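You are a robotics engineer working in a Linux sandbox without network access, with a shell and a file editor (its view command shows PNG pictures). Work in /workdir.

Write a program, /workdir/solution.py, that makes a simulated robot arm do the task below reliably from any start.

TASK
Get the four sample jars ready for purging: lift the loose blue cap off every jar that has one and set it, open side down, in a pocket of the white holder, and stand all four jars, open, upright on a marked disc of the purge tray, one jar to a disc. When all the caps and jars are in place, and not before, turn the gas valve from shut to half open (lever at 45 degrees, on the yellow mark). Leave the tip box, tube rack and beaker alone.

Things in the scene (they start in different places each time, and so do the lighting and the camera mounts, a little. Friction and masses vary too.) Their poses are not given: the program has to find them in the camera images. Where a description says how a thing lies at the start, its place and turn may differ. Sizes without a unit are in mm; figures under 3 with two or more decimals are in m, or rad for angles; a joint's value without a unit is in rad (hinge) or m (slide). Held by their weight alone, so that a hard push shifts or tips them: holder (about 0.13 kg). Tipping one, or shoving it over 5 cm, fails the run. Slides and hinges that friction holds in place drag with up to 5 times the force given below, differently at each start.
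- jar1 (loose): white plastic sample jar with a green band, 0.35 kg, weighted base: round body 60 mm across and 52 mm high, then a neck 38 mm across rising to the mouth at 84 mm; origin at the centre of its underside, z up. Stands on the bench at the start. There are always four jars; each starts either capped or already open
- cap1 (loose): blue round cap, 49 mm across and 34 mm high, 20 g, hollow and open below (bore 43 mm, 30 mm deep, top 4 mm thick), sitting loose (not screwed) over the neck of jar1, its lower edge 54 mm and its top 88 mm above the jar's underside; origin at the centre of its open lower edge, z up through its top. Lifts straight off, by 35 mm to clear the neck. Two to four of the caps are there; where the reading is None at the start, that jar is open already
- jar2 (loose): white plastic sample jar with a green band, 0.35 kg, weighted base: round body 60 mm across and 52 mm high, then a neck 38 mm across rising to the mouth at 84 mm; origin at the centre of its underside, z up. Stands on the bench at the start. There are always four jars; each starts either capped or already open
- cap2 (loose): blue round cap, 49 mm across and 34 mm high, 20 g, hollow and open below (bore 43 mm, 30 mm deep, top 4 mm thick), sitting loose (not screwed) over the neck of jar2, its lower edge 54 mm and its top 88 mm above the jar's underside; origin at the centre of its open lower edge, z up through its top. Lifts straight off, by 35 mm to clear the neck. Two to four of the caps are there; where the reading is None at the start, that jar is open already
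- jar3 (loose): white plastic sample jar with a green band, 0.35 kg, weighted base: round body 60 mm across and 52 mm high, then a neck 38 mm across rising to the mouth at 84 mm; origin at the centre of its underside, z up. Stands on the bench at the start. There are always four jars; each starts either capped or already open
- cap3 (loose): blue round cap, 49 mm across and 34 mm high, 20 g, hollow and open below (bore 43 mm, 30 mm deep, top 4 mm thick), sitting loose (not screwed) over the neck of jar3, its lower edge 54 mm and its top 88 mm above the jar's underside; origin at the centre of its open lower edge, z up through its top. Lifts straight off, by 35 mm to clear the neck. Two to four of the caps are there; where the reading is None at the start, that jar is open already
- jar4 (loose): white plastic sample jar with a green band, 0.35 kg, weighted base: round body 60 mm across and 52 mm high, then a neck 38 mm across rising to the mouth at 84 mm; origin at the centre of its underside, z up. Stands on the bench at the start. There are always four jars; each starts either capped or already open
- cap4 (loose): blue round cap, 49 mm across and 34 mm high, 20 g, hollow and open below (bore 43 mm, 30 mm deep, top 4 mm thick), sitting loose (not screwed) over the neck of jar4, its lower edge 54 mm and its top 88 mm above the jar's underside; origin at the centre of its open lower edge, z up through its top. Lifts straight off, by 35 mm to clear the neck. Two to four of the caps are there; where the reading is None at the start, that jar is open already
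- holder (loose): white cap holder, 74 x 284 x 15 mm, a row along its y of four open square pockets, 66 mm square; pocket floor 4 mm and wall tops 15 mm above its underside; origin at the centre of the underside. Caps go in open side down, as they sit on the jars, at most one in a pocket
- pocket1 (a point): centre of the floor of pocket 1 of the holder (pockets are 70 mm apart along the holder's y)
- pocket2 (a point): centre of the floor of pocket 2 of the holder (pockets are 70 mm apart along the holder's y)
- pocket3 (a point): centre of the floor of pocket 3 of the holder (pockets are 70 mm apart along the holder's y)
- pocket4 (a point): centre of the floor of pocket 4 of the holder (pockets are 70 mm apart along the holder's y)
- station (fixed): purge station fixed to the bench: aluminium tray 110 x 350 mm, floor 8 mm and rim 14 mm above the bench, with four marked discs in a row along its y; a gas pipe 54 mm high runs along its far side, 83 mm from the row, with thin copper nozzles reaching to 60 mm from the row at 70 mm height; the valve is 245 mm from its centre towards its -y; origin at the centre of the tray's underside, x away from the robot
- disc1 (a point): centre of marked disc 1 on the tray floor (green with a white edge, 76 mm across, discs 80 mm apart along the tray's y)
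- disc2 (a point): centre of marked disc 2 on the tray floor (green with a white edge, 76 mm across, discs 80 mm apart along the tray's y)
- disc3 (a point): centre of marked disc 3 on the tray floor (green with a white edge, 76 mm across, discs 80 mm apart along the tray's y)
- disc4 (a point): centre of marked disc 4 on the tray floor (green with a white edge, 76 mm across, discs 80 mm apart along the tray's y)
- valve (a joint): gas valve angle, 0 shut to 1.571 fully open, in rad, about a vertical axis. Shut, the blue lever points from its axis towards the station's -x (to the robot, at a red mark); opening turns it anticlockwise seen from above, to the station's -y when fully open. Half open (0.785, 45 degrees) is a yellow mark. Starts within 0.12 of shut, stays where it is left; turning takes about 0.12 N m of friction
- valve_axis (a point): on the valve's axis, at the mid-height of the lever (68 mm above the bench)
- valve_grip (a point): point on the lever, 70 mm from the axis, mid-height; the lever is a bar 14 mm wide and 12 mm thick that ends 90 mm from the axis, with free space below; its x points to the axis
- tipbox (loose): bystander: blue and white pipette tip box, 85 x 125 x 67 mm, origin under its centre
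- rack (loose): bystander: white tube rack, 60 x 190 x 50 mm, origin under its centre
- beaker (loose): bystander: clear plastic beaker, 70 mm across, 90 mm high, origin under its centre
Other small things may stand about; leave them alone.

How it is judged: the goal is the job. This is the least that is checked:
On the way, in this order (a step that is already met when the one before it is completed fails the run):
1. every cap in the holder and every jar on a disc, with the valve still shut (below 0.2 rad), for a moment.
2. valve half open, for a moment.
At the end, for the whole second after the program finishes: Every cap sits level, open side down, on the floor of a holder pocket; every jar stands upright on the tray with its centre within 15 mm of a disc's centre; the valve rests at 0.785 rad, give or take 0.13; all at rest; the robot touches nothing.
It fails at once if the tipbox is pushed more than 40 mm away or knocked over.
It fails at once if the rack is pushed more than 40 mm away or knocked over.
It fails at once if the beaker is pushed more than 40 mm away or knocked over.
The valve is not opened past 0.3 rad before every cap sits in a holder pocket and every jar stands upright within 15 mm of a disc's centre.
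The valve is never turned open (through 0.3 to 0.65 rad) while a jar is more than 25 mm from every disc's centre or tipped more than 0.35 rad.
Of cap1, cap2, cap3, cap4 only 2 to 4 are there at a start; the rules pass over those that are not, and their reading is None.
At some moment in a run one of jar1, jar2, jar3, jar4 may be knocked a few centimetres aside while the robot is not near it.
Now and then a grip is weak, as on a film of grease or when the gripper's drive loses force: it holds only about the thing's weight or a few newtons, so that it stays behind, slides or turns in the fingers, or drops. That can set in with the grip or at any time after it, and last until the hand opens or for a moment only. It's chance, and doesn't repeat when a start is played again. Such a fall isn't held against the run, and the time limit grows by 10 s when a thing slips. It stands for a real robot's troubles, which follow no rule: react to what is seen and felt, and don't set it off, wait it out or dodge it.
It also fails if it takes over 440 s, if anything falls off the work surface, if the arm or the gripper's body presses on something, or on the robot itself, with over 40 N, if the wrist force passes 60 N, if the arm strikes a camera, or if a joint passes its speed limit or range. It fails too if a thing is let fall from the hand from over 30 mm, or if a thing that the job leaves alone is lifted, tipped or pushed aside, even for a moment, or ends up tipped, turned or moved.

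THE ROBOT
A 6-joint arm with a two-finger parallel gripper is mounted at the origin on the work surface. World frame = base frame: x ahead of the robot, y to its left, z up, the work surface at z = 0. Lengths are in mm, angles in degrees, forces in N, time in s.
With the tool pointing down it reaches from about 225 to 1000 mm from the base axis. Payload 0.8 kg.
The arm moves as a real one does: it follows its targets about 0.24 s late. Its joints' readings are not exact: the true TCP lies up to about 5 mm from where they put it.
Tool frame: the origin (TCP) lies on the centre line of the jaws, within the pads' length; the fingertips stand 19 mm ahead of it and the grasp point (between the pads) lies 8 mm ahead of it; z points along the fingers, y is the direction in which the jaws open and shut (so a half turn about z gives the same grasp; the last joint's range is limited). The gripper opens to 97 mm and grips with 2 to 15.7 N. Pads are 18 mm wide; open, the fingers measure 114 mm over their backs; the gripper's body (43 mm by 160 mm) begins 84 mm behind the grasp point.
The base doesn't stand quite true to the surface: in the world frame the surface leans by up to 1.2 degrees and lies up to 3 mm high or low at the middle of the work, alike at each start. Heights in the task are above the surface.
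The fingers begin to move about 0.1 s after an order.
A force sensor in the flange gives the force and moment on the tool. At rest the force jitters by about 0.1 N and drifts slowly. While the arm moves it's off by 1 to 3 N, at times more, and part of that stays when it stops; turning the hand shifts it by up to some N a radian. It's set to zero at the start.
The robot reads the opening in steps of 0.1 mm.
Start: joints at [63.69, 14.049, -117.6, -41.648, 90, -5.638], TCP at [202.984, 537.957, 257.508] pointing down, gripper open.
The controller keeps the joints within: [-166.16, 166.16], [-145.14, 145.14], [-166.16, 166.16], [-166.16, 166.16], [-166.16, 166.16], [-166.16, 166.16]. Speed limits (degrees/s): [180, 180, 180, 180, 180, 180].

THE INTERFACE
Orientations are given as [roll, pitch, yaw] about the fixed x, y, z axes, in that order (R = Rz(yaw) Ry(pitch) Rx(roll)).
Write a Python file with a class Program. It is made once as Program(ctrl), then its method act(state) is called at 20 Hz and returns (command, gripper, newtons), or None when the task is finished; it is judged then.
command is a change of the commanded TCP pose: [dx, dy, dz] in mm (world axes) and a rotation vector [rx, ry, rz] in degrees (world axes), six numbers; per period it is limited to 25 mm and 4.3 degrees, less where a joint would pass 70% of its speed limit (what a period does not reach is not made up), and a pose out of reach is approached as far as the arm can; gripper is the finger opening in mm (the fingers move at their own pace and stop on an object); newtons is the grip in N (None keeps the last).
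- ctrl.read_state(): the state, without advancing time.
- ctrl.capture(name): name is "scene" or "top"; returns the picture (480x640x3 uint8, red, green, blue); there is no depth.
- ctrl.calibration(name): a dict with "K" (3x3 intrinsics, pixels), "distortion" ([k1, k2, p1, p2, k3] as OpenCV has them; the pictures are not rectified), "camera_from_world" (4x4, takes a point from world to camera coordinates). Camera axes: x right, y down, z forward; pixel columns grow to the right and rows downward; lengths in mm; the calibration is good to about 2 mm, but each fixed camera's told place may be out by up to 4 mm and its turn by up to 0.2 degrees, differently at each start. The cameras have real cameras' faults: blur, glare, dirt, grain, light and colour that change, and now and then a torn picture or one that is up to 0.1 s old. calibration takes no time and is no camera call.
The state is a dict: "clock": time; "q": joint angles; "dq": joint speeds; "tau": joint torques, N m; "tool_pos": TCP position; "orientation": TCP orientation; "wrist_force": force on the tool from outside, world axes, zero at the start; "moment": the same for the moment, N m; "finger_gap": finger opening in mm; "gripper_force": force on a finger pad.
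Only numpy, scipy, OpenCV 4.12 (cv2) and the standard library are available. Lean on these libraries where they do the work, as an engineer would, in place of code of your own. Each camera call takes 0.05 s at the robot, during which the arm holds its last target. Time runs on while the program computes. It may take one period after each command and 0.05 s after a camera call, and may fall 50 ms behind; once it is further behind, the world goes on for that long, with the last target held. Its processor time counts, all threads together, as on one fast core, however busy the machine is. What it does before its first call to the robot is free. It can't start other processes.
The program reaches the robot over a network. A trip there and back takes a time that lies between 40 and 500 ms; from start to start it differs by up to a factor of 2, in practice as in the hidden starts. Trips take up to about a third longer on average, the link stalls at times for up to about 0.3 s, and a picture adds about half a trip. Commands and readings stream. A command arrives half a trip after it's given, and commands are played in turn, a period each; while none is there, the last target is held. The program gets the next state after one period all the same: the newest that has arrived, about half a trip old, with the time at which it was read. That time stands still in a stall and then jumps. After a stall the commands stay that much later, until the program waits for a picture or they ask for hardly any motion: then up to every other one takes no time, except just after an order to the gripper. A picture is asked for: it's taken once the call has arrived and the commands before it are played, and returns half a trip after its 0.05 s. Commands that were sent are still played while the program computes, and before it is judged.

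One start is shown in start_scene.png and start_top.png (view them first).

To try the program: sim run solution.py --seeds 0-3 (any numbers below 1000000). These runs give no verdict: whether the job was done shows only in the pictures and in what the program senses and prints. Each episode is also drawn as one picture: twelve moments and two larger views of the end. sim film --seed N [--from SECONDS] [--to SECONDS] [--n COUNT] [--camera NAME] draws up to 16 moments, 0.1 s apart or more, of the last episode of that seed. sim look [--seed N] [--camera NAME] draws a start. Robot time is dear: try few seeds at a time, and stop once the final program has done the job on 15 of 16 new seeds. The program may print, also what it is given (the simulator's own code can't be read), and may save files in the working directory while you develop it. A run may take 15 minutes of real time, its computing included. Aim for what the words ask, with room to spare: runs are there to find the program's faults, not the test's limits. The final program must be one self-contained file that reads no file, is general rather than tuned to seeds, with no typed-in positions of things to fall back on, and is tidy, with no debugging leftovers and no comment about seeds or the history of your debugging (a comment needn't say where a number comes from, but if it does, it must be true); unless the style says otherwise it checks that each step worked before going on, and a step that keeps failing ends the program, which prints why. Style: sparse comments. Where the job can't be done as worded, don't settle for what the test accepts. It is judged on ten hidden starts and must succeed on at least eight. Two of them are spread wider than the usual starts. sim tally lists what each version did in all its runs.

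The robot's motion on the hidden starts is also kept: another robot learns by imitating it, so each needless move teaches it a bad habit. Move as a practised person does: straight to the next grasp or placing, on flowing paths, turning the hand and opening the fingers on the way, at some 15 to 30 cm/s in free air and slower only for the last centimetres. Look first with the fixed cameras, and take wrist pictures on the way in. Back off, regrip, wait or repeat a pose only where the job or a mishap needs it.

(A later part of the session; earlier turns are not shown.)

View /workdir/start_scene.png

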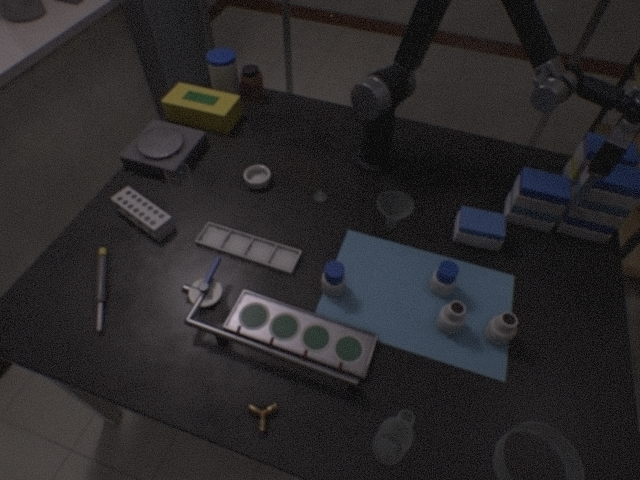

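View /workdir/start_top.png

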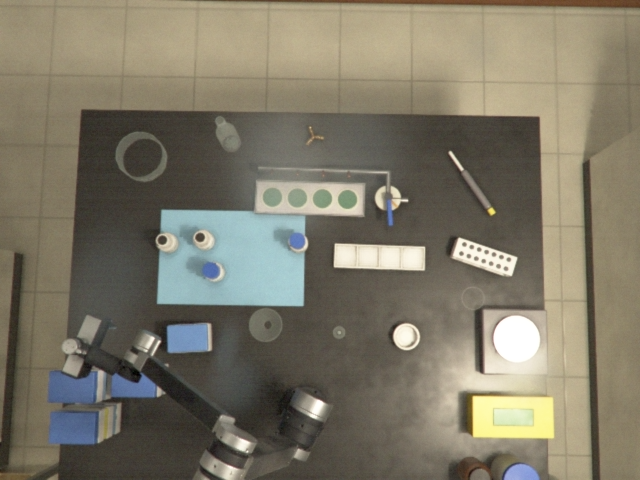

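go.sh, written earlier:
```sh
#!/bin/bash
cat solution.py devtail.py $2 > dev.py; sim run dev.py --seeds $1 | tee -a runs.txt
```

```bash
cd /workdir && cp solution.py sol_v13.py && sed -n 1,560p solution.py
```

```bash
cd /workdir && sed -n 560,1000p solution.py; cat go.sh devtail.py an.py pic.py t11.py
```

```text
"""Uncap four sample jars, stand them on the purge tray, then open the gas valve half way.

Lengths are in mm and angles in rad. Heights are measured from the bench.
"""
from copy import copy
from dataclasses import dataclass, replace
from enum import IntEnum

import cv2
import numpy as np
from scipy import ndimage, optimize
from scipy.spatial import ConvexHull
from scipy.spatial.transform import Rotation

cv2.setNumThreads(1)

PERIOD = 0.05
BENCH = np.array([-0.00066, -0.00706, -1.57])  # bench z = BENCH . (x, y, 1), measured by touch
BASE_OFFSET = np.radians(0.45)  # true heading of the arm less its reading, measured from where things landed
WORK_X, WORK_Y = (230, 880), (-480, 620)

TCP_TO_GRASP, GRASP_TO_TIP, GRASP_TO_HAND_TOP = 8.0, 11.0, 160.0
HAND_SEEN_AT = np.array([0.0, 1.2])  # where the hand's top face shows, from the centre of the jaws
SPEED, GENTLE, CREEP, ACCELERATION = 280.0, 70.0, 17.0, 650.0
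MM_PER_RAD = 220.0  # weighs turning against travel
GLIDE = 0.55  # slope at which a load comes down to its carrying height
CLEAR = 18.0  # height kept above obstacles
KNOCK = 70.0  # how far a jar may have been knocked since it was last seen
ROOM = 26.0  # how much wider than a thing the fingers open

POCKET_FLOOR, TRAY_FLOOR, CAP_SEAT, JAR_TOP = 4.0, 8.0, 54.0, 88.0
HOLDER_HALF, TRAY_HALF = np.array([37.0, 142.0]), np.array([55.0, 175.0])
POCKETS = np.array([[0.0, y] for y in (-105, -35, 35, 105)])
DISCS = np.array([[0.0, y] for y in (-120, -40, 40, 120)])
VALVE_AXIS = np.array([0.0, -245.0])
LEVER_RADIUS, LEVER_HEIGHT, LEVER_WIDTH, HALF_OPEN = 70.0, 68.0, 14.0, np.pi / 4
MAX_STEPS, MAX_FAILURES = 26, 5
SEEN, FAINT, SURE = 0.2, 0.35, 0.55  # outline scores


class Failure(Exception):
    """The job can't go on."""


class Mishap(Exception):
    """A step went wrong and has to be planned again."""

    def __init__(self, message, needs_survey=True):
        super().__init__(message)
        self.needs_survey = needs_survey


class Seen(IntEnum):
    AS_BELIEVED, MOVED, MISSING = range(3)


def unit(angle):
    return np.stack([np.cos(angle), np.sin(angle)], -1)


def distance(a, b):
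    return np.linalg.norm(np.asarray(a)[..., :2] - np.asarray(b)[..., :2], axis=-1)


def placed(pose, points):
    """Points of a frame with pose (x, y, turn), in the world."""
    return pose[:2] + np.asarray(points) @ unit(pose[2] + np.array([0, np.pi / 2]))


def local(pose, points):
    return (np.asarray(points) - pose[:2]) @ unit(pose[2] + np.array([0, np.pi / 2])).T


def grid(*axes):
    return np.stack(np.meshgrid(*axes, indexing="ij"), -1).reshape(-1, len(axes))


def around(pose, radius, step, turns=(0,)):
    span = np.arange(-radius, radius + step / 2, step)
    return np.r_[pose, 0][:3] + grid(span, span, turns)


# ---------------------------------------------------------------- seeing

@dataclass(frozen=True)
class Outline:
    """Edge points and outward normals of an upright solid, and the colour cue that is higher inside it."""
    cue: str
    points: np.ndarray
    normals: np.ndarray
    top: float
    bottom: float
    inside: float  # how far from the edge the cue is read
    outside: float
    oriented: bool = False

    def raised(self, height):
        return replace(self, top=self.top + height, bottom=self.bottom + height)


def circles(radius, count, centres=((0, 0),)):
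    normals = unit((np.arange(count) + 0.5) * 2 * np.pi / count)
    return np.vstack([c + radius * normals for c in np.array(centres)]), np.tile(normals, (len(centres), 1))


def rectangle(half_x, half_y, xs, ys, sides=(-1, 1)):
    rows = [(s * half_x, y, s, 0) for y in ys for s in sides] + [(x, s * half_y, 0, s) for x in xs for s in (-1, 1)]
    return np.hsplit(np.array(rows, float), 2)


CAP = Outline("blue", *circles(24.5, 20), 34, 3, 9, 9)
CAP_IN_POCKET = replace(CAP.raised(POCKET_FLOOR), bottom=13)
CAP_ON_END = replace(CAP, inside=4, outside=4)
CAP_ON_SIDE = Outline("blue", *rectangle(17, 24.5, (-11, -4, 4, 11), np.linspace(-18, 18, 6)), 34, 15, 4, 4, True)
MOUTH = Outline("dark", *circles(14.5, 16), 84, 84, 5, 2.5)
DISC_ROW = Outline("green", *circles(30, 8, DISCS), 8, 8, 8, 8, True)
HOLDER = Outline("white", *rectangle(37, 142, (-24, -8, 8, 24), np.linspace(-130, 130, 10)), 15, 15, 9, 9, True)
TIP_BOX = Outline("blue", *rectangle(42, 62, (-28, 0, 28), (-45, -15, 15, 45)), 67, 62, 12, 12, True)
LEVER = Outline("blue", *rectangle(0, 7, np.linspace(-84, -30, 10), ()), 74, 62, 5, 7)
HAND = Outline("white", *rectangle(21, 75, np.linspace(-14, 14, 5), (-66, -56, -46, -36, 36, 46, 56, 66), (1,)),
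               0, 0, 4, 3)


class Camera:
    def __init__(self, calibration):
        self.K = np.array(calibration["K"], float)
        self.told = np.array(calibration["camera_from_world"], float)
        self.maps = cv2.initUndistortRectifyMap(self.K, np.array(calibration["distortion"], float), None, self.K,
                                                (640, 480), cv2.CV_32FC1)
        self.correct(np.zeros(6))

    def correct(self, error):
        """Shift (mm) and turn (degrees) the camera from its told pose."""
        R = Rotation.from_rotvec(error[3:], degrees=True).as_matrix() @ self.told[:3, :3]
        self.place = error[:3] - self.told[:3, :3].T @ self.told[:3, 3]
        world_from_bench = np.eye(4)
        world_from_bench[:3, :3] = Rotation.from_euler("z", BASE_OFFSET).as_matrix()
        world_from_bench[2, [0, 1, 3]] = BENCH
        self.P = self.K @ np.c_[R, -R @ self.place] @ world_from_bench

    def project(self, points):
        points = np.asarray(points)
        return cv2.perspectiveTransform(points.reshape(-1, 1, 3), self.P).reshape(points.shape[:-1] + (2,))

    def locate(self, pixel, height):
        p = np.linalg.solve(np.c_[self.P[:, :2], self.P[:, 2] * height + self.P[:, 3]], np.r_[pixel, 1])
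        return p[:2] / p[2]


class View:
    """One picture, turned into colour cues that depend little on exposure."""

    def __init__(self, camera, picture):
        self.camera = camera
        image = cv2.remap(picture.astype(np.float32), *camera.maps, cv2.INTER_LINEAR)
        r, g, b = cv2.split(cv2.GaussianBlur(image, (0, 0), 0.7))
        self.blue, grey = b, (r + g + b) / 3
        near, wide = cv2.GaussianBlur(grey, (0, 0), 2) + 15, cv2.blur(grey, (13, 13)) + 10
        self.cues = {"blue": (b + 0.4 * r - 1.4 * g) / (0.2 * near), "green": (g - 0.6 * r - 0.4 * b) / (0.08 * near),
                     "dark": -grey / (0.35 * wide), "white": r / (0.3 * wide)}

    def contrast(self, shape, poses, reach=np.inf):
        """For each pose and edge point, the cue just inside less the cue just outside."""
        poses = np.atleast_2d(np.float32(poses))
        turn = np.exp(1j * poses[:, 2:])
        edge = poses[:, :1] + 1j * poses[:, 1:2] + turn * np.complex64(shape.points @ [1, 1j])
        normal = turn * np.complex64(shape.normals @ [1, 1j])
        facing = ((complex(*self.camera.place[:2]) - edge) * normal.conj()).real > 0
        height = np.where(facing, np.float32(shape.bottom), np.float32(shape.top))
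        values = []
        for step in (-min(shape.inside, reach), min(shape.outside, reach)):
            p = edge + step * normal
            pixels = self.camera.project(np.float32(np.stack([p.real, p.imag, height], -1)))
            values.append(cv2.remap(self.cues[shape.cue], pixels, None, cv2.INTER_LINEAR))
        return values[0] - values[1]

    def score(self, shape, poses):
        """Near 1 where the whole outline shows, 0 or less where only part of it does."""
        poses = np.atleast_2d(poses)
        parts = (np.tanh(self.contrast(shape, part)) for part in np.array_split(poses, len(poses) // 4000 + 1))
        return np.concatenate([d.mean(1) - 0.7 * d.std(1) for d in parts])

    def find(self, shape, poses):
        """The best of the poses, refined, with its score."""
        pose = poses[np.argmax(self.score(shape, poses))]
        for step in (1.5, 0.6, 0.2):
            trials = around(pose, 3 * step, step, np.arange(-3, 4) * step / 120 if shape.oriented else (0,))
            pose = trials[np.argmax(np.tanh(self.contrast(shape, trials, max(3, 3 * step)) / 2).sum(1))]
        return self.score(shape, pose)[0], pose

    def attitude(self, xy, base):
        """Seen from above: how many quarter turns a cap is from upright, and its axis if it is on its side."""
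        as_disc, centre = self.find(CAP_ON_END.raised(base), around(xy, 6, 2))
        as_box, box = self.find(CAP_ON_SIDE.raised(base), around(xy, 6, 2, np.radians(np.arange(0, 180, 10))))
        face = np.vstack([circles(radius, 24, [centre[:2]])[0] for radius in (4, 10, 14, 17.5)])
        pixels = self.camera.project(np.float32(np.c_[face, np.full(len(face), base + CAP.top)]))
        shades = cv2.remap(self.blue, pixels[None], None, cv2.INTER_LINEAR)
        uneven = shades.std() > 0.09 * shades.mean()
        if as_box - as_disc > (-0.03 if uneven else 0.02):
            return 1, box[2]
        return (2 if uneven else 0), None


@dataclass
class Sighting:
    """One thing, as each camera finds it."""
    shape: Outline
    scores: np.ndarray
    poses: np.ndarray

    @classmethod
    def near(cls, views, shape, pose, radius):
        trials = around(pose, radius, 2, np.radians([-2, 0, 2]) if shape.oriented else (0,))
        return cls(shape, *map(np.array, zip(*(view.find(shape, trials) for view in views))))

    @property
    def strength(self):
        return np.maximum(self.scores, 0).sum() if distance(*self.poses) < 9 else self.scores.max()

    @property
    def pose(self):
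        return np.average(self.poses, axis=0, weights=np.maximum(self.scores, 0.02) ** 2 * [6, 1])


def search(views, shape, poses, count=1, slack=6):
    """Sightings at the best places, given a (top, scene) pair of views that may disagree by the slack."""
    top, scene = (view.score(shape, poses) for view in views)
    found = []
    for _ in range(count):
        best = poses[np.argmax(1.5 * np.maximum(top, 0) + np.maximum(scene, 0))]
        found.append(Sighting.near(views, shape, best, slack))
        top[distance(poses, best) < 45] = scene[distance(poses, best) < 45] = -1
    return found


def triangulate(views, shape, poses, count, lifts):
    """Rows of (top score, scene score, xy, height of the underside) for things with this outline, best first."""
    top, scene = views
    guess = shape.raised(lifts.mean())
    scores = top.score(guess, poses)
    found = []
    for _ in range(count):
        best = poses[np.argmax(scores)]
        scores[distance(poses, best) < 35] = -1
        score, pose = top.find(guess, best[None])
        pixel = top.camera.project(np.r_[pose[:2], guess.top])
        places = np.array([top.camera.locate(pixel, shape.top + lift) for lift in lifts])
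        fits = np.array([scene.score(shape.raised(lift), np.r_[xy, 0])[0] for xy, lift in zip(places, lifts)])
        good = fits > fits.max() - 0.05 if fits.max() > SEEN else np.abs(lifts) < 3
        found.append((score, fits.max(), places[good].mean(0), lifts[good].mean()))
    return sorted(found, key=lambda row: -row[0] - row[1])


@dataclass(eq=False)
class Jar:
    xy: np.ndarray
    capped: bool
    base: float = 0.0
    lean: float = None  # the direction in which it may be leaning
    bias: np.ndarray = 0.0  # where it is, less where the scene camera alone puts it
    faint: bool = False  # glare hides it from the scene camera where it stands

    @property
    def shape(self):
        return CAP.raised(self.base + CAP_SEAT) if self.capped else MOUTH.raised(self.base)

    def move_to(self, xy, base, lean=None):
        self.xy, self.base, self.lean, self.faint = xy, base, lean, False


@dataclass(eq=False)
class Cap:
    """A cap that is off its jar."""
    xy: np.ndarray
    base: float = POCKET_FLOOR
    lean: float = None
    loose: bool = False
    checked: bool = False
    turns: int = 0  # quarter turns from upright
    axis: float = None  # the direction of its axis, if it lies on its side


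class Bench:
    """What is known of the things on the bench."""

    def __init__(self, top, scene):
        self.cameras = top, scene
        self.pairs, self.hand_marks = [], []
        self.jars, self.caps, self.cap_count = [], [], 0
        self.station = self.holder = self.tip_box = self.area = self.first_scene = None
        self.valve_angle = 0.0

    @property
    def discs(self):
        return placed(self.station, DISCS)

    @property
    def pockets(self):
        return placed(self.holder, POCKETS)

    @property
    def valve_axis(self):
        return placed(self.station, VALVE_AXIS)

    def lever_point(self, angle, radius=LEVER_RADIUS):
        return self.valve_axis - radius * unit(self.station[2] + angle)

    def floor(self, xy):
        return TRAY_FLOOR if np.all(np.abs(local(self.station, xy)) < TRAY_HALF) else 0.0

    def off_pocket(self, xy):
        """Offset from the nearest pocket, in the holder's frame."""
        return local(self.holder, xy) - POCKETS[np.argmin(distance(self.pockets, xy))]

    def lean(self, xy, reach):
        """The direction across the holder's wall or the tray's rim, if a thing seen here may be resting on one."""
        if np.all(np.abs(local(self.holder, xy)) < HOLDER_HALF + reach):
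            return self.holder[2] + np.argmax(np.abs(self.off_pocket(xy))) * np.pi / 2
        beyond = np.abs(local(self.station, xy)) - TRAY_HALF
        if -35 < beyond.max() < reach:
            return self.station[2] + np.argmax(beyond) * np.pi / 2
        return None

    def on_disc(self, jar):
        return not jar.capped and distance(self.discs, jar.xy).min() < 10

    def open_ground(self):
        """Poses at which to look for jars and caps: not by the pipe or the valve, whose shadows look like mouths."""
        poses = grid(np.arange(*WORK_X, 4.0), np.arange(*WORK_Y, 4.0), [0])
        by_pipe = np.all(np.abs(local(self.station, poses[:, :2]) - (88, -40)) < (44, 225), axis=1)
        return poses[~by_pipe & (distance(poses, self.valve_axis) > 66)]

    def discover(self, views):
        """Find everything in a first pair of views. Returns what could not be found, if anything."""
        poses = grid(np.arange(*WORK_X, 10.0), np.arange(-420, 330, 10.0), np.radians(np.arange(-45, 46, 5.0)))
        station, = search(views, DISC_ROW, poses[poses[:, 0] > 400], slack=18)
        if station.scores.min() < 0.7 * SEEN:
            return "the tray"
        self.pairs = []
        self.add_pairs(station, DISCS[[0, 3]], 0.7)
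        self.align()
        self.station = Sighting.near(views, DISC_ROW, station.pose, 14).pose

        holder, = search(views, HOLDER, poses[np.abs(local(self.station, poses[:, :2])[:, 0]) > 85])
        if holder.scores.max() < 1.5 * SEEN:
            return "the holder"
        found = [s for shape in (CAP.raised(CAP_SEAT), MOUTH) for s in search(views, shape, self.open_ground(), 5)]
        *found, runner_up = sorted(found, key=lambda s: -s.strength)[:5]
        if found[3].strength < max(3 * SEEN, runner_up.strength + SEEN / 2):
            return "four jars"
        for s in found + [holder]:
            if s.scores.min() > 1.5 * SEEN:
                self.add_pairs(s, [(0, 0)], 0.8 if s.shape is MOUTH else 2.0)
        self.align()

        self.station = Sighting.near(views, DISC_ROW, self.station, 6).pose
        self.holder = Sighting.near(views, HOLDER, holder.pose, 6).pose
        found = [Sighting.near(views, s.shape, s.pose, 6) for s in found]
        self.jars = [Jar(s.pose[:2], s.shape is not MOUTH, bias=np.clip(s.pose - s.poses[1], -4, 4)[:2],
                         faint=s.scores[1] < FAINT) for s in found]
        self.first_scene = views[1]
        self.cap_count = sum(jar.capped for jar in self.jars)
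        score, self.valve_angle = self.read_valve(views, np.arange(-0.25, 0.25, 0.005))
        if score < SEEN:
            return "the valve's lever"
        poses = grid(np.arange(200, 700, 12.0), np.arange(*WORK_Y, 12.0), np.radians(np.arange(-90, 90, 15.0)))
        box, = search(views, TIP_BOX, poses)
        self.tip_box = box.pose if box.scores.max() > SEEN else None
        self.area = ConvexHull(np.vstack([[j.xy for j in self.jars], self.discs, self.pockets])).equations
        return None

    def rediscover(self, views):
        """Find the holder, caps and jars afresh after a mishap. Returns what could not be found, if anything."""
        poses = around(self.holder, 48, 6, np.radians(np.arange(-16, 17, 4)))
        holder, = search(views, HOLDER, poses)
        if holder.scores.max() > SEEN and distance(placed(holder.pose, POCKETS), self.pockets).max() > 4:
            self.holder = holder.pose
        poses = self.open_ground()
        blue = triangulate(views, CAP, poses, self.cap_count + 2, np.arange(-6.0, 96, 2))[:self.cap_count]
        if any(above + aside < 2.5 * SEEN for above, aside, _, _ in blue):
            return "every cap"

        jars, caps = [], []
        for _, aside, xy, base in blue:
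            if abs(base - self.floor(xy) - CAP_SEAT) < 9:
                jars.append(Jar(xy, True, self.floor(xy), faint=aside < FAINT))
                continue
            caps.append(self.judge_cap(views[0], xy, base))
            beneath = min(self.jars, key=lambda jar: distance(jar.xy, xy))
            if base > CAP_SEAT and distance(beneath.xy, xy) < 40:
                jars.append(replace(beneath, capped=False))
        for above, aside, xy, base in triangulate(views, MOUTH, poses, 7, np.arange(-4.0, 22, 1)):
            unmoved = any(distance(xy, jar.xy) < 7 and jar.lean is None for jar in self.jars)
            if above + max(aside, 0) > (2 if unmoved else 4) * SEEN and all(distance(xy, j.xy) > 30 for j in jars):
                lean = None if unmoved else self.lean(xy, 60)
                jars.append(Jar(xy, False, self.floor(xy) if lean is None else max(base, 0), lean, faint=aside < FAINT))
        if len(jars) < 4:
            return "four upright jars"
        self.jars, self.caps = jars[:4], caps
        return None

    def judge_cap(self, top, xy, base):
        """A cap counts as placed only if the hand set it there; one that fell may be resting on a wall."""
        known = next((cap for cap in self.caps if not cap.loose and distance(cap.xy, xy) < 12), None)
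        offset = np.abs(self.off_pocket(xy)).max()
        if known and known.checked and offset < 9:
            return known
        turns, axis = top.attitude(xy, base)
        if known and not turns and offset < 5.5:
            return Cap(xy, checked=True)
        lean = self.lean(xy, 28)
        if lean is None and base < 22:
            base = self.floor(xy)
        else:
            base = max(base - (10 if turns == 1 else 5), POCKET_FLOOR)  # a tilted cap needs a deeper grip
        return Cap(xy, base, lean, loose=True, turns=turns, axis=axis)

    def add_pairs(self, sighting, points, spread):
        height = sighting.shape.top
        for point in points:
            pixels = [camera.project(np.r_[placed(pose, point), height])
                      for camera, pose in zip(self.cameras, sighting.poses)]
            self.pairs.append((*pixels, height, spread))

    def align(self):
        """Correct both cameras so that they agree with each other and with where the hand was seen."""
        top, scene = self.cameras
        prior = np.tile([2.5, 2.5, 2.5, 0.1, 0.1, 0.1], 2)

        def residuals(error):
            top.correct(error[:6] * prior[:6])
            scene.correct(error[6:] * prior[6:])
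            return np.concatenate([error]
                                  + [(top.locate(a, h) - scene.locate(b, h)) / spread for a, b, h, spread in self.pairs]
                                  + [(scene.locate(pixel, p[2]) - p[:2]) / 0.6 for pixel, p in self.hand_marks])

        residuals(optimize.least_squares(residuals, np.zeros(12), method="lm", ftol=1e-3).x)

    def calibrate_on_hand(self, view, hand):
        """Tie the cameras to the arm by the bright top face of the hand, which must be at rest."""
        height = hand[2] + GRASP_TO_HAND_TOP
        score, pose = view.find(HAND.raised(height), around(hand[[0, 1, 3]], 12, 1.5))
        if score < 1.5 * SEEN:
            return
        self.hand_marks = [(view.camera.project(np.r_[pose[:2], height]), np.r_[hand[:2] + HAND_SEEN_AT, height])]
        top = self.cameras[0]
        before = copy(top)
        self.align()

        def corrected(xy):
            return top.locate(before.project(np.r_[xy, 40]), 40)

        for thing in self.jars + self.caps:
            thing.xy = corrected(thing.xy)
        for frame in (self.station, self.holder):
            origin, ahead = map(corrected, placed(frame, [(0, 0), (100, 0)]))
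            frame[:] = *origin, np.arctan2(*(ahead - origin)[::-1])

    def read_valve(self, views, angles):
        poses = grid(*self.valve_axis[:, None], self.station[2] + angles)
        scores = np.mean([view.score(LEVER, poses) for view in views], 0)
        return scores.max(), np.median(angles[scores > scores.max() - 0.1])

    def hidden(self, hand, point):
        """Whether the hand or the arm may stand between the scene camera and a point."""
        camera = self.cameras[1]
        corners = placed(hand[[0, 1, 3]], grid([-25, 25], [-82, 82]))
        parts = ([(*c, hand[2] + h) for c in corners for h in (-GRASP_TO_TIP, GRASP_TO_HAND_TOP)],
                 [(*(hand[:2] * share + c), hand[2] + h) for c in grid([-50, 50], [-50, 50])
                  for share, h in ((1, 160), (1, 280), (0.6, 230), (0.3, 700))])
        pixel = tuple(camera.project(point))
        return any(cv2.pointPolygonTest(cv2.convexHull(camera.project(np.float32(part))), pixel, True) > -14
                   for part in parts)

    def search_nearby(self, view, jar):
        """The best new match for a jar around its believed place, leaving out other things that look like it."""
        poses = around(jar.xy, 132, 4)
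        poses = poses[distance(poses[:, None], [j.xy for j in self.jars if j is not jar]).min(1) > 52]
        for cap in self.caps:
            lookalike = view.camera.locate(view.camera.project(np.r_[cap.xy, cap.base + CAP.top]), jar.shape.top)
            poses = poses[distance(poses, lookalike) > 40]
        novelty = view.score(jar.shape, poses) - np.maximum(self.first_scene.score(jar.shape, poses), 0)
        score, pose = view.find(jar.shape, poses[[np.argmax(novelty)]])
        return (score if novelty.max() > SEEN else 0), pose[:2]

    def follow(self, view, jar, may_be_hidden):
        """Look for a jar where it should be, then nearby, and take note of where it is."""
        bias = jar.bias if jar.capped else 0
        here, pose = view.find(jar.shape, around(jar.xy, 8, 2))
        shift = distance(pose[:2] + bias, jar.xy)
        if shift >= 10:
            here = 0
        if here < SURE:
            there, xy = self.search_nearby(view, jar)
            if there > max(SURE if may_be_hidden else FAINT, here + 0.15):
                jar.move_to(xy, self.floor(xy))
                jar.xy = view.find(jar.shape, around(xy, 8, 2))[1][:2] + bias
                return Seen.MOVED
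        if may_be_hidden or jar.faint:
            return Seen.AS_BELIEVED
        if here < SEEN:
            return Seen.MISSING
        if jar.lean is None and (shift > 4 or not jar.capped):
            jar.xy = pose[:2] + bias
        return Seen.AS_BELIEVED

    def check(self, view, hand, needed):
        """Compare a scene view with what is believed. The needed things must show; others may be hidden."""
        seen = [Seen.AS_BELIEVED]
        for jar in self.jars:
            result = self.follow(view, jar, jar not in needed and self.hidden(hand, np.r_[jar.xy, 86]))
            if jar in needed or result == Seen.MOVED:
                seen.append(result)
        for cap in self.caps:
            if not (cap.checked or cap.loose) and (cap in needed or not self.hidden(hand, np.r_[cap.xy, 30])):
                score, pose = view.find(CAP_IN_POCKET, around(cap.xy, 8, 2))
                cap.checked = score > SEEN and np.abs(self.off_pocket(pose[:2])).max() < 8.5
                seen.append(Seen.AS_BELIEVED if cap.checked else Seen.MISSING)
        return max(seen)

    def obstacles(self, without=None, slack=0.0):
        """Rows of x, y, radius and height. Jars that stand on the open bench are widened by the slack."""
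        rows = [(*j.xy, 30 + (0 if j.base else slack), j.base + JAR_TOP) for j in self.jars if j is not without]
        rows += [(*c.xy, 25, c.base + (49 if c.turns == 1 else CAP.top)) for c in self.caps if c is not without]
        rows += [(*p, 9, 62) for p in placed(self.station, grid([83], np.linspace(-245, 180, 18)))]
        rows += [(*p, 6, 75) for p in placed(self.station, DISCS + (66, 0))]
        rows += [(*self.valve_axis, 45, 80)]
        rows += [(*self.lever_point(self.valve_angle, r), 9, 74) for r in (55, 70, 83)]
        if self.tip_box is not None:
            rows += [(*p, 18, 67) for p in placed(self.tip_box, grid([-28, 0, 28], [-48, -16, 16, 48]))]
        return np.array(rows)

    def clear_spot(self, cap):
        """A place on the bare bench with room for the hand to lean over to either side, or None."""
        spots = grid(np.arange(*WORK_X, 15.0), np.arange(*WORK_Y, 15.0))
        depth = -(spots @ self.area[:, :2].T + self.area[:, 2]).max(1)
        obstacles = self.obstacles(cap)
        half = np.where(obstacles[:, 3:] > 50, (85, 135), (50, 40))
        best, best_merit = None, -np.inf
        for xy, inside in zip(spots[depth > 0], depth[depth > 0]):
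            if np.linalg.norm(xy) < 460 or self.floor(xy) or self.lean(xy, 60) is not None:
                continue
            beyond = np.abs(local(np.r_[xy, np.arctan2(xy[1], xy[0])], obstacles[:, :2])) - half
            room = (beyond.max(1) - obstacles[:, 2]).min()
            merit = min(room, 40) + min(inside, 40) - 0.1 * distance(xy, cap.xy)
            if room > 12 and merit > best_merit:
                best, best_merit = xy, merit
        return best


# ---------------------------------------------------------------- planning

def route(start, goal, obstacles, radius, low, area=None):
    """A path (x, y, height) for something of the given radius that rises, crosses over and sinks.

    It crosses at the height `low` or, where it must, over obstacles. Given an area (half-planes) to stay in,
    it is a load's path: it bends around them if it can, and keeps low so that a drop does little harm.
    Returns the cost and the path.
    """
    start, goal = np.array(start, float), np.array(goal, float)
```

```text
    start, goal = np.array(start, float), np.array(goal, float)
    u = np.linspace(0, 1, 41)[:, None]
    chord = goal[:2] - start[:2]
    length = max(np.linalg.norm(chord), 1e-6)
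    bends = np.zeros((1, 2)) if area is None else grid(*[np.linspace(-0.6, 0.6, 13)] * 2)
    sideways = bends @ np.hstack([3 * u * (1 - u) ** 2, 3 * u ** 2 * (1 - u)]).T
    curves = start[:2] + u * chord + sideways[..., None] * (chord[1], -chord[0])
    steps = np.linalg.norm(np.diff(curves, axis=1), axis=2)

    gaps = distance(curves[:, :, None], obstacles) - obstacles[:, 2] - radius
    margins = np.clip(np.minimum(gaps[0, 0], gaps[0, -1]) - 2, 0, 14)
    heights = np.where(gaps < margins, obstacles[:, 3] + CLEAR, 0).max(2, initial=low)
    costs = steps.sum(1) + 4 * (heights.max(1) - low)
    if area is not None:
        outside = (curves @ area[:, :2].T + area[:, 2]).max(2)
        costs += 10 * np.maximum(outside.max(1) - 15, 0) + np.maximum(outside + 35, 0).mean(1)
    best = np.argmin(costs)

    needed = ndimage.maximum_filter1d(heights[best], 3)
    needed[[0, -1]] = np.maximum(needed[[0, -1]], (start[2], goal[2]))
    along = u[:, 0] * length
    outline = np.vstack([np.c_[along, needed], [[0, -1000], [length, -1000]]])
    ridge = np.sort(ConvexHull(outline / (length, 1)).vertices)[:-2]
    profile = np.interp(along, along[ridge], needed[ridge])
    if area is not None:
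        ahead = np.maximum.accumulate(needed[::-1])[::-1]
        profile = np.minimum(profile, np.maximum.accumulate(ahead + GLIDE * along) - GLIDE * along)
    return costs[best], np.vstack([start, np.c_[curves[best], profile], goal])


def timed(poses, speed=SPEED, first=(0, SPEED), last=(0, SPEED)):
    """Round the corners of a chain of poses and sample it once a period.

    `first` and `last` are the length and the speed of slow stretches at the ends.
    """
    scale = np.array([1, 1, 1, MM_PER_RAD, MM_PER_RAD])
    points = np.asarray(poses) * scale
    along = np.r_[0, np.cumsum(np.linalg.norm(np.diff(points, axis=0), axis=1))]
    if along[-1] < 0.5:
        return points[-1:] / scale
    even = np.linspace(0, along[-1], int(along[-1] * 2) + 3)
    points = np.stack([np.interp(even, along, column) for column in points.T], 1)
    padded = np.pad(points, ((80, 80), (0, 0)), "reflect", reflect_type="odd")
    points = ndimage.gaussian_filter1d(padded, 20, axis=0)[80:-80]

    steps = np.maximum(np.linalg.norm(np.diff(points, axis=0), axis=1), 1e-6)
    along = np.r_[0, np.cumsum(steps)]
    bend = np.linalg.norm(np.gradient(np.gradient(points, along, axis=0), along, axis=0), axis=1)
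    limit = np.minimum(speed ** 2, ACCELERATION / np.maximum(bend, 1e-9))
    for within, slow in ((along < first[0], first[1]), (along > along[-1] - last[0], last[1])):
        limit[within] = np.minimum(limit[within], slow ** 2)
    limit[[0, -1]] = 0
    ramp = 2 * ACCELERATION * along
    limit = np.minimum(np.minimum.accumulate(limit - ramp) + ramp,
                       np.minimum.accumulate((limit + ramp)[::-1])[::-1] - ramp)
    speeds = np.sqrt(np.maximum(limit, 0))
    times = np.r_[0, np.cumsum(2 * steps / (speeds[1:] + speeds[:-1]))]
    ticks = np.linspace(0, times[-1], int(times[-1] / PERIOD) + 2)
    samples = np.stack([np.interp(ticks, times, column) for column in points.T], 1)
    samples = ndimage.uniform_filter1d(np.pad(samples, ((1, 1), (0, 0)), "edge"), 3, axis=0, mode="nearest")
    return samples[1:] / scale


# ---------------------------------------------------------------- moving

def orientation(pose):
    return Rotation.from_euler("xyz", [np.pi, pose[4], pose[3]])


def tcp(pose):
    grasp = pose[:3] + (0, 0, BENCH @ np.r_[pose[:2], 1])
    return grasp - orientation(pose).apply([0, 0, TCP_TO_GRASP])


class Arm:
    """Streams commands. A pose is the grasp point's x, y and height, then the hand's yaw and pitch."""

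    def __init__(self):
        self.state = self.pose = None
        self.gap, self.newtons = 97.0, 10.0
        self.alarmed = False

    @property
    def measured(self):
        turn = Rotation.from_euler("xyz", self.state["orientation"], degrees=True)
        grasp = self.state["tool_pos"] + turn.apply([0, 0, TCP_TO_GRASP])
        _, pitch, yaw = turn.as_euler("xyz")
        return np.r_[grasp[:2], grasp[2] - BENCH @ np.r_[grasp[:2], 1], yaw, pitch]

    def step(self, pose):
        turn = (orientation(pose) * orientation(self.pose).inv()).as_rotvec(degrees=True)
        command = np.r_[tcp(pose) - tcp(self.pose), turn]
        self.pose = np.array(pose, float)
        return command, self.gap, self.newtons

    def hold(self, seconds):
        for _ in range(round(seconds / PERIOD)):
            yield self.step(self.pose)

    def move(self, poses, watch=None, **pace):
        """Run through the poses. If `watch` returns True on the way, back off upwards and set `alarmed`."""
        self.alarmed = False
        for pose in timed(np.vstack([self.pose, poses]), **pace):
            velocity = pose - self.pose
            yield self.step(pose)
            if watch and watch():
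                self.alarmed = True
                yield from self.back_off(velocity)
                return

    def back_off(self, velocity):
        for share, rise in zip((0.8, 0.6, 0.4, 0.2, 0, 0, 0), (3, 5, 6, 6, 5, 3, 1)):
            change = velocity * share
            change[2] = rise
            yield self.step(self.pose + change)


@dataclass(frozen=True)
class Grip:
    """How a thing is held and carried."""
    width: float
    height: float  # of the grasp point above the thing's underside
    overlap: float  # of the fingers with the thing
    newtons: float
    lift: float  # the part of the lift that is taken gently
    carry: float  # the underside's height in free air


CAP_GRIP = Grip(width=49, height=28, overlap=17, newtons=7, lift=30, carry=52)
JAR_GRIP = Grip(width=38, height=75, overlap=20, newtons=12, lift=8, carry=48)


class Program:
    def __init__(self, ctrl):
        self.ctrl = ctrl
        self.arm = Arm()
        self.bench = Bench(*(Camera(ctrl.calibration(name)) for name in ("top", "scene")))
        self.home = self.begun = None
        self.script = self.run()

    def act(self, state):
        self.arm.state = state
        try:
            return next(self.script, None)
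        except Failure as failure:
            print("Stopped:", failure)
            return None

    def report(self, event):
        print(f"{self.arm.state['clock']:.1f} s: {event}")

    def view(self, name):
        return View(self.bench.cameras[name == "scene"], self.ctrl.capture(name))

    def survey(self, find):
        for _ in range(6):
            missing = find((self.view("top"), self.view("scene")))
            if not missing:
                return
        raise Failure(f"can't find {missing} in the pictures")

    def run(self):
        bench = self.bench
        self.survey(bench.discover)
        self.home = self.arm.pose = self.arm.measured
        in_doubt, failures = False, 0
        for _ in range(MAX_STEPS):
            if in_doubt:
                yield from self.travel(self.home[:2], self.home[2] - GRASP_TO_TIP, CAP_GRIP.width + ROOM)
                yield from self.arm.hold(0.2)
                self.survey(bench.rediscover)
            try:
                cap_loose = any(cap.loose for cap in bench.caps)
                if cap_loose and (yield from self.rescue_cap()):
                    in_doubt, failures = True, 0
                    continue
                if not all(map(bench.on_disc, bench.jars)):
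                    yield from self.serve(self.next_jar())
                elif cap_loose:
                    raise Failure("there is no room to turn a fallen cap upright")
                elif (yield from self.set_valve()):
                    print("Done: caps in the holder, jars on the discs, valve half open.")
                    return
                in_doubt, failures = False, 0
            except Mishap as mishap:
                self.report(mishap)
                in_doubt, failures = mishap.needs_survey or failures > 0, failures + 1
                if failures == MAX_FAILURES:
                    raise Failure(f"a step keeps failing: {mishap}") from mishap
        raise Failure("things do not stay where they are put")

    def next_jar(self):
        """Jars that are askew on the tray come first, then the one begun, then the one with the easiest way."""
        bench = self.bench

        def rank(jar):
            disc = self.free_disc(jar)
            cost = np.inf if disc is None else route(np.r_[jar.xy, 0], np.r_[disc, 0], bench.obstacles(jar), 30,
                                                     JAR_GRIP.carry, bench.area)[0]
            return disc is None, distance(bench.discs, jar.xy).min() > 68, jar is not self.begun, cost

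        self.begun = min((jar for jar in bench.jars if not bench.on_disc(jar)), key=rank)
        if self.free_disc(self.begun) is None:
            raise Failure("no disc is free")
        return self.begun

    def free_disc(self, jar):
        """The disc to fill: the one the jar is at, or the farthest free one, so that later jars need not pass it."""
        bench = self.bench
        others = [thing.xy for thing in bench.jars + bench.caps if thing is not jar]
        free = bench.discs[distance(bench.discs[:, None], others).min(1) > 66]
        if not len(free):
            return None
        away = distance(free, jar.xy)
        return free[np.argmin(away) if away.min() < 50 else np.argmax(away)]

    def free_pocket(self, xy, cap=None):
        """The pocket to fill: the one the cap is at, or the farthest of the near ones that will be needed."""
        bench = self.bench
        others = [c for c in bench.caps if c is not cap]
        free = [p for p in bench.pockets if all(distance(p, c.xy) > 52 for c in others)]
        if not free:
            raise Failure("no pocket is free")
        free.sort(key=lambda p: distance(p, xy))
        to_place = bench.cap_count - sum(not c.loose for c in others)
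        return free[0] if distance(free[0], xy) < 50 else free[:to_place][-1]

    def path(self, points, lift, yaw):
        """Poses along a route, turning the hand while it crosses."""
        share = np.r_[0, np.linspace(0, 1, len(points) - 2), 1][:, None]
        return np.c_[points + (0, 0, lift), self.arm.pose[3:] + share * ((yaw, 0) - self.arm.pose[3:])]

    def travel(self, xy, tips, gap, yaw=0.0, **options):
        """Take the empty hand to a place, with the fingertips at the given height, opening it on the way."""
        arm = self.arm
        start = arm.pose[:3] - (0, 0, GRASP_TO_TIP)
        _, points = route(start, np.r_[xy, tips], self.bench.obstacles(slack=KNOCK), max(gap, arm.gap) / 2 + 12, 64)
        for command in arm.move(self.path(points, GRASP_TO_TIP, yaw), **options):
            yield command
            if distance(arm.pose, start) > min(40, distance(xy, start) / 2 - 1):
                arm.gap = gap

    def look(self, needed):
        """Check the bench with the scene camera until a picture brings no surprise; rise if the hand hides a thing."""
        arm, bench = self.arm, self.bench
        calibrating, risen = not bench.hand_marks, False
        if calibrating:
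            yield from arm.hold(0.45)
        for _ in range(5):
            view = self.view("scene")
            seen = bench.check(view, arm.pose, needed)
            if seen == Seen.AS_BELIEVED:
                arm.state = self.ctrl.read_state()
                if calibrating and np.linalg.norm((arm.measured - arm.pose)[:3]) < 3:
                    arm.pose = arm.measured
                    bench.calibrate_on_hand(view, arm.pose)
                return view
            if seen == Seen.MOVED:
                self.report("a jar has moved")
            elif risen:
                break
            else:
                calibrating, risen = False, True
                yield from arm.move([arm.pose + (0, 0, 120, 0, 0)])
                yield from arm.hold(0.2)
        raise Mishap("a jar or a cap is not where it should be")

    def serve(self, jar):
        """Take the cap off a jar or, if it is open, stand it on a disc."""
        bench = self.bench
        grip = CAP_GRIP if jar.capped else JAR_GRIP
        yield from self.travel(jar.xy, jar.base + JAR_TOP + CLEAR, grip.width + ROOM)
        yield from self.look([jar])
        source = np.r_[jar.xy, jar.base + (CAP_SEAT if jar.capped else 0)]
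        place = self.free_pocket(jar.xy) if jar.capped else self.free_disc(jar)
        if place is None:
            return
        yield from self.grasp(source, grip, jar)
        if jar.capped:
            lost = yield from self.carry(source, np.r_[place, POCKET_FLOOR], grip, bench.obstacles())
            if lost is not None:
                raise Mishap("a cap slipped", needs_survey=np.linalg.norm(lost - source) > 26)
            jar.capped = jar.faint = False
            bench.caps.append(Cap(place))
        else:
            lost = yield from self.carry(source, np.r_[place, TRAY_FLOOR], grip, bench.obstacles(jar))
            if lost is not None:
                if distance(lost, source) > 15:
                    jar.move_to(lost[:2], bench.floor(lost[:2]), bench.lean(lost[:2], 70))
                raise Mishap("a jar slipped", needs_survey=jar.lean is not None or bench.on_disc(jar))
            jar.move_to(place, TRAY_FLOOR)

    def rescue_cap(self):
        """Put a fallen cap in a pocket, or right it if there is room to. Returns whether one was handled."""
        bench = self.bench
        cap = min((cap for cap in bench.caps if cap.loose), key=lambda cap: cap.turns)
        place = bench.clear_spot(cap) if cap.turns else self.free_pocket(cap.xy, cap)
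        if place is None:
            return False
        source, goal = np.r_[cap.xy, cap.base], np.r_[place, 0 if cap.turns else POCKET_FLOOR]
        yield from self.grasp(source, CAP_GRIP, cap)
        heading = np.arctan2(place[1], place[0])
        yaw = heading + np.copysign(np.pi / 2, self.arm.pose[3] - heading) if cap.turns else 0.0
        if (yield from self.carry(source, goal, CAP_GRIP, bench.obstacles(cap), yaw)) is not None:
            raise Mishap("a cap slipped")
        bench.caps[bench.caps.index(cap)] = Cap(place, goal[2], loose=cap.turns > 0)
        if cap.turns:
            self.report("turning over a fallen cap")
            yield from self.turn_cap(place, cap.turns)
        return True

    def turn_cap(self, xy, turns):
        """Turn the cap between the fingers by quarter turns: grip it leaning one way, set it down leaning the other."""
        arm = self.arm
        yaw, lean = arm.pose[3], np.pi / 4

        def leaning(centre, pitch):
            pose = np.r_[xy, centre, yaw, pitch]
            pose[:3] -= orientation(pose).apply([0, 0, 6])
            return pose

        centres = [17.0, 24.5, 17.0][-turns - 1:]
        for before, after in zip(centres, centres[1:]):
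            arm.gap = CAP_GRIP.width + ROOM
            yield from arm.move([leaning(before + 6, 0), leaning(before, -lean)], speed=200, last=(12, GENTLE))
            arm.gap = CAP_GRIP.width - 8
            yield from arm.hold(0.35)
            yield from arm.move([leaning(42, -lean), leaning(42, lean), leaning(after + 1, lean)], speed=200,
                                last=(10, CREEP))
            yield from arm.hold(0.15)
            arm.gap = CAP_GRIP.width + ROOM
            yield from arm.hold(0.25)
        yield from arm.move([leaning(70, lean), leaning(110, 0)], speed=200)

    def grasp_yaw(self, thing, gap, tips):
        """A yaw at which the open fingers clear the neighbours and, closing, straighten a leaning thing."""
        if isinstance(thing, Cap) and thing.turns == 1:
            return (thing.axis + np.pi / 2) % np.pi - np.pi / 2
        obstacles = self.bench.obstacles(thing)
        obstacles = obstacles[obstacles[:, 3] > tips - 4]
        obstacles = obstacles[distance(obstacles, thing.xy) > 25]
        yaws = np.radians(np.arange(-90, 91, 10))
        fingers = thing.xy + (gap / 2 + 4) * unit(yaws[:, None] + (np.pi / 2, -np.pi / 2))
        room = (distance(fingers[:, :, None], obstacles) - obstacles[:, 2]).min((1, 2))
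        wish = 0 if thing.lean is None else np.abs(np.sin(yaws - thing.lean))
        return yaws[np.argmax(np.minimum(room, 10) + 4 * wish - 0.5 * np.abs(yaws))]

    def pressing(self):
        """A watch for moves in which the hand should touch nothing."""
        rest = self.arm.state["wrist_force"][2]
        return lambda: self.arm.state["wrist_force"][2] - rest > 14

    def grasp(self, source, grip, thing):
        arm = self.arm
        gap, tips = grip.width + ROOM, source[2] + grip.height - GRASP_TO_TIP
        unsure = isinstance(thing, Cap) or thing.lean is not None or thing.faint
        yield from self.travel(source[:2], tips, gap, self.grasp_yaw(thing, gap, tips), watch=self.pressing(),
                               last=(grip.overlap + 8, CREEP) if unsure else (12, GENTLE))
        if arm.alarmed:
            raise Mishap("the fingers ran into something")
        arm.gap, arm.newtons = grip.width - 8, grip.newtons
        yield from arm.hold(0.25)

    def carry(self, source, goal, grip, obstacles, yaw=0.0):
        """Lift what is held, set it down at the goal and let go. Returns None, or where it was lost."""
        arm, area = self.arm, self.bench.area
        closed_by = arm.state["clock"] + 1.3
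        last_held = source

        def watch():
            nonlocal last_held
            spare = arm.state["finger_gap"] - grip.width
            if abs(spare) < 3 and arm.state["gripper_force"] > 0.2:
                last_held = arm.measured[:3] - (0, 0, grip.height)
            return spare < -5 or (spare > 10 and arm.state["clock"] > closed_by)

        # The creep gives time to notice a loss before the shut fingers can press hard on the fallen thing.
        _, points = route(source, goal, obstacles, 30, grip.carry, area)
        yield from arm.move(self.path(points, grip.height, yaw), first=(grip.lift, GENTLE),
                            last=(grip.overlap, CREEP), watch=watch)
        wrong_hold = arm.alarmed
        if arm.alarmed and arm.state["finger_gap"] < grip.width:
            return last_held
        if wrong_hold:
            _, points = route(arm.pose[:3] - (0, 0, grip.height), source, obstacles, 30, grip.carry, area)
            yield from arm.move(self.path(points, grip.height, yaw), last=(grip.overlap, CREEP))
        yield from arm.hold(0.1)
        arm.gap = grip.width + (ROOM if wrong_hold else 12)
        yield from arm.hold(0.15)
        if wrong_hold:
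            raise Mishap("the hand had a wrong hold and put the thing back")
        return None

    def set_valve(self):
        """Check that all is in place and turn the lever. Returns whether the job is seen to be done."""
        arm, bench = self.arm, self.bench
        hover = LEVER_HEIGHT + 50
        yield from self.travel(bench.lever_point(bench.valve_angle), hover - GRASP_TO_TIP, 40,
                               bench.station[2] + bench.valve_angle)
        for _ in range(5):
            view = yield from self.look(bench.jars + bench.caps)
            if not all(map(bench.on_disc, bench.jars)):
                return False
            score, angle = bench.read_valve([view], np.arange(-0.3, 1.7, 0.005))
            if score > SEEN and abs(angle - bench.valve_angle) > 0.075:
                bench.valve_angle = angle
            if abs(bench.valve_angle - HALF_OPEN) <= 0.075:
                return True
            end = HALF_OPEN + 0.025 * np.sign(HALF_OPEN - bench.valve_angle)  # the arm lags under the valve's drag
            arc = np.array([(*bench.lever_point(a), LEVER_HEIGHT + 1, bench.station[2] + a, 0)
                            for a in np.linspace(bench.valve_angle, end, 20)])
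            yield from arm.move([arc[0] + (0, 0, 40, 0, 0), arc[0]], last=(12, GENTLE), watch=self.pressing())
            if arm.alarmed:
                continue
            arm.gap, arm.newtons = 6, 12
            yield from arm.hold(0.25)
            yield from arm.move(arc, speed=150)
            yield from arm.hold(0.3)
            if abs(arm.state["finger_gap"] - LEVER_WIDTH) < 4:
                bench.valve_angle = HALF_OPEN
            arm.gap = 44
            yield from arm.hold(0.15)
            yield from arm.move([arc[-1] + (0, 0, hover - LEVER_HEIGHT, 0, 0)])
            yield from arm.hold(0.15)
        raise Failure("the valve does not come to rest half open")
#!/bin/bash
cat solution.py devtail.py $2 > dev.py; sim run dev.py --seeds $1 | tee -a runs.txt


import pickle, copy as _copy
class _Ctrl:
    def __init__(s, c, p): s.c, s.p = c, p
    def calibration(s, n): return s.c.calibration(n)
    def read_state(s): return s.c.read_state()
    def capture(s, n):
        im = s.c.capture(n)
        s.p.rec('pic', n, im, s.c.read_state(), s.p.arm.pose, s.p.belief())
        return im
_Base = Program
class Program(_Base):
    def __init__(s, ctrl):
        key = int(abs(ctrl.calibration('top')['camera_from_world'][0, 3]) * 1e4)
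        print('key', key)
        s.f = open(f'logs/{key}.pkl', 'wb')
        s.rec('cal', {n: ctrl.calibration(n) for n in ('top', 'scene')})
        super().__init__(_Ctrl(ctrl, s))
    def belief(s):
        b = s.bench
        return dict(jars=[dict(vars(j)) for j in b.jars], caps=[dict(vars(c)) for c in b.caps], station=_copy.copy(b.station), holder=_copy.copy(b.holder), P=[(c.P, c.place) for c in b.cameras], valve=b.valve_angle, cal=bool(b.hand_marks), n=b.cap_count, box=b.tip_box)
    def rec(s, *a):
        pickle.dump(a, s.f); s.f.flush()
    def act(s, st):
        out = super().act(st)
        s.rec('st', st, s.arm.pose, s.arm.gap)
        if out is None:
            print('t', st['clock'])
            s.ctrl.capture('top')
        return out
import sys
from lg import *
from solution import *
for k in sys.argv[1:]:
    R=load(k);P=[r for r in R if r[0]=='pic'];print('==',k)
    for r in P[2:]:
        b=bench(R,r)
        if r[4] is None or not b.jars: continue
        v=View(b.cameras[r[1]=='scene'],r[2]);o=[]
        for j in b.jars:
            s,p=v.find(j.shape,around(j.xy,6,2))
            ref=b.discs[np.argmin(distance(b.discs,j.xy))] if b.on_disc(j) else j.xy
            o.append('%s%s%.2f(%.0f,%.0f)'%('h' if b.hidden(r[4],np.r_[j.xy,86]) else '','C' if j.capped else 'D' if b.on_disc(j) else 'J',s,*(p[:2]-ref)))
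        for c in b.caps:
            s,p=v.find(CAP_IN_POCKET,around(c.xy,8,2));o.append('%sp%.2f(%.0f,%.0f)'%('h' if b.hidden(r[4],np.r_[c.xy,30]) else '',s,*(p[:2]-c.xy)))
        if b.valve_angle>.3: o.append('valve %.2f/%.3f'%b.read_valve([v],np.arange(-.3,1.7,.005)))
        print(r[1][0],'%.1f'%r[3]['clock'],r[5]['cal']*1,r[4][:2].round(),*o)
import sys,cv2
from lg import *
R=load(sys.argv[1]);P=[r for r in R if r[0]=='pic'];o=[]
for i in sys.argv[2:]:
    r=P[int(i)];c=r[2][170:410,140:600] if r[1]=='scene' else r[2][120:360,80:540]
    c=np.clip(c*(250/np.percentile(c,99.7)),0,255).astype(np.uint8);o.append(cv2.resize(c,None,fx=2.2,fy=2.2,interpolation=cv2.INTER_CUBIC))
if len(o)%2:o.append(o[0]*0)
cv2.imwrite('pics/o.png',np.vstack([np.hstack(o[i:i+2]) for i in range(0,len(o),2)])[...,::-1])
import glob,time
from lg import *
from solution import *
T=[]
for f in glob.glob('logs/*.pkl'):
    R=load(f[5:-4]);P=[r for r in R if r[0]=='pic' and r[1]=='scene']
    if not isinstance(P[-1][5]['jars'][0],dict) or len(P[-1][4])<5: continue
    for r in P[1:]:
        if r[4] is None or r[4][0]<250: continue
        b=bench(R,r);t=time.time();v=View(b.cameras[1],r[2]);b.first_scene=View(b.cameras[1],P[0][2])
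        old=[j.xy for j in b.jars];need=[j for j in b.jars if distance(j.xy,r[4])<10] or b.jars+b.caps
        s=b.check(v,r[4],need);T.append(time.time()-t)
        if s: print(f,round(r[3]['clock']),s.name,[round(float(distance(o,j.xy))) for o,j in zip(old,b.jars)])
print(len(T),np.mean(T),max(T))
```

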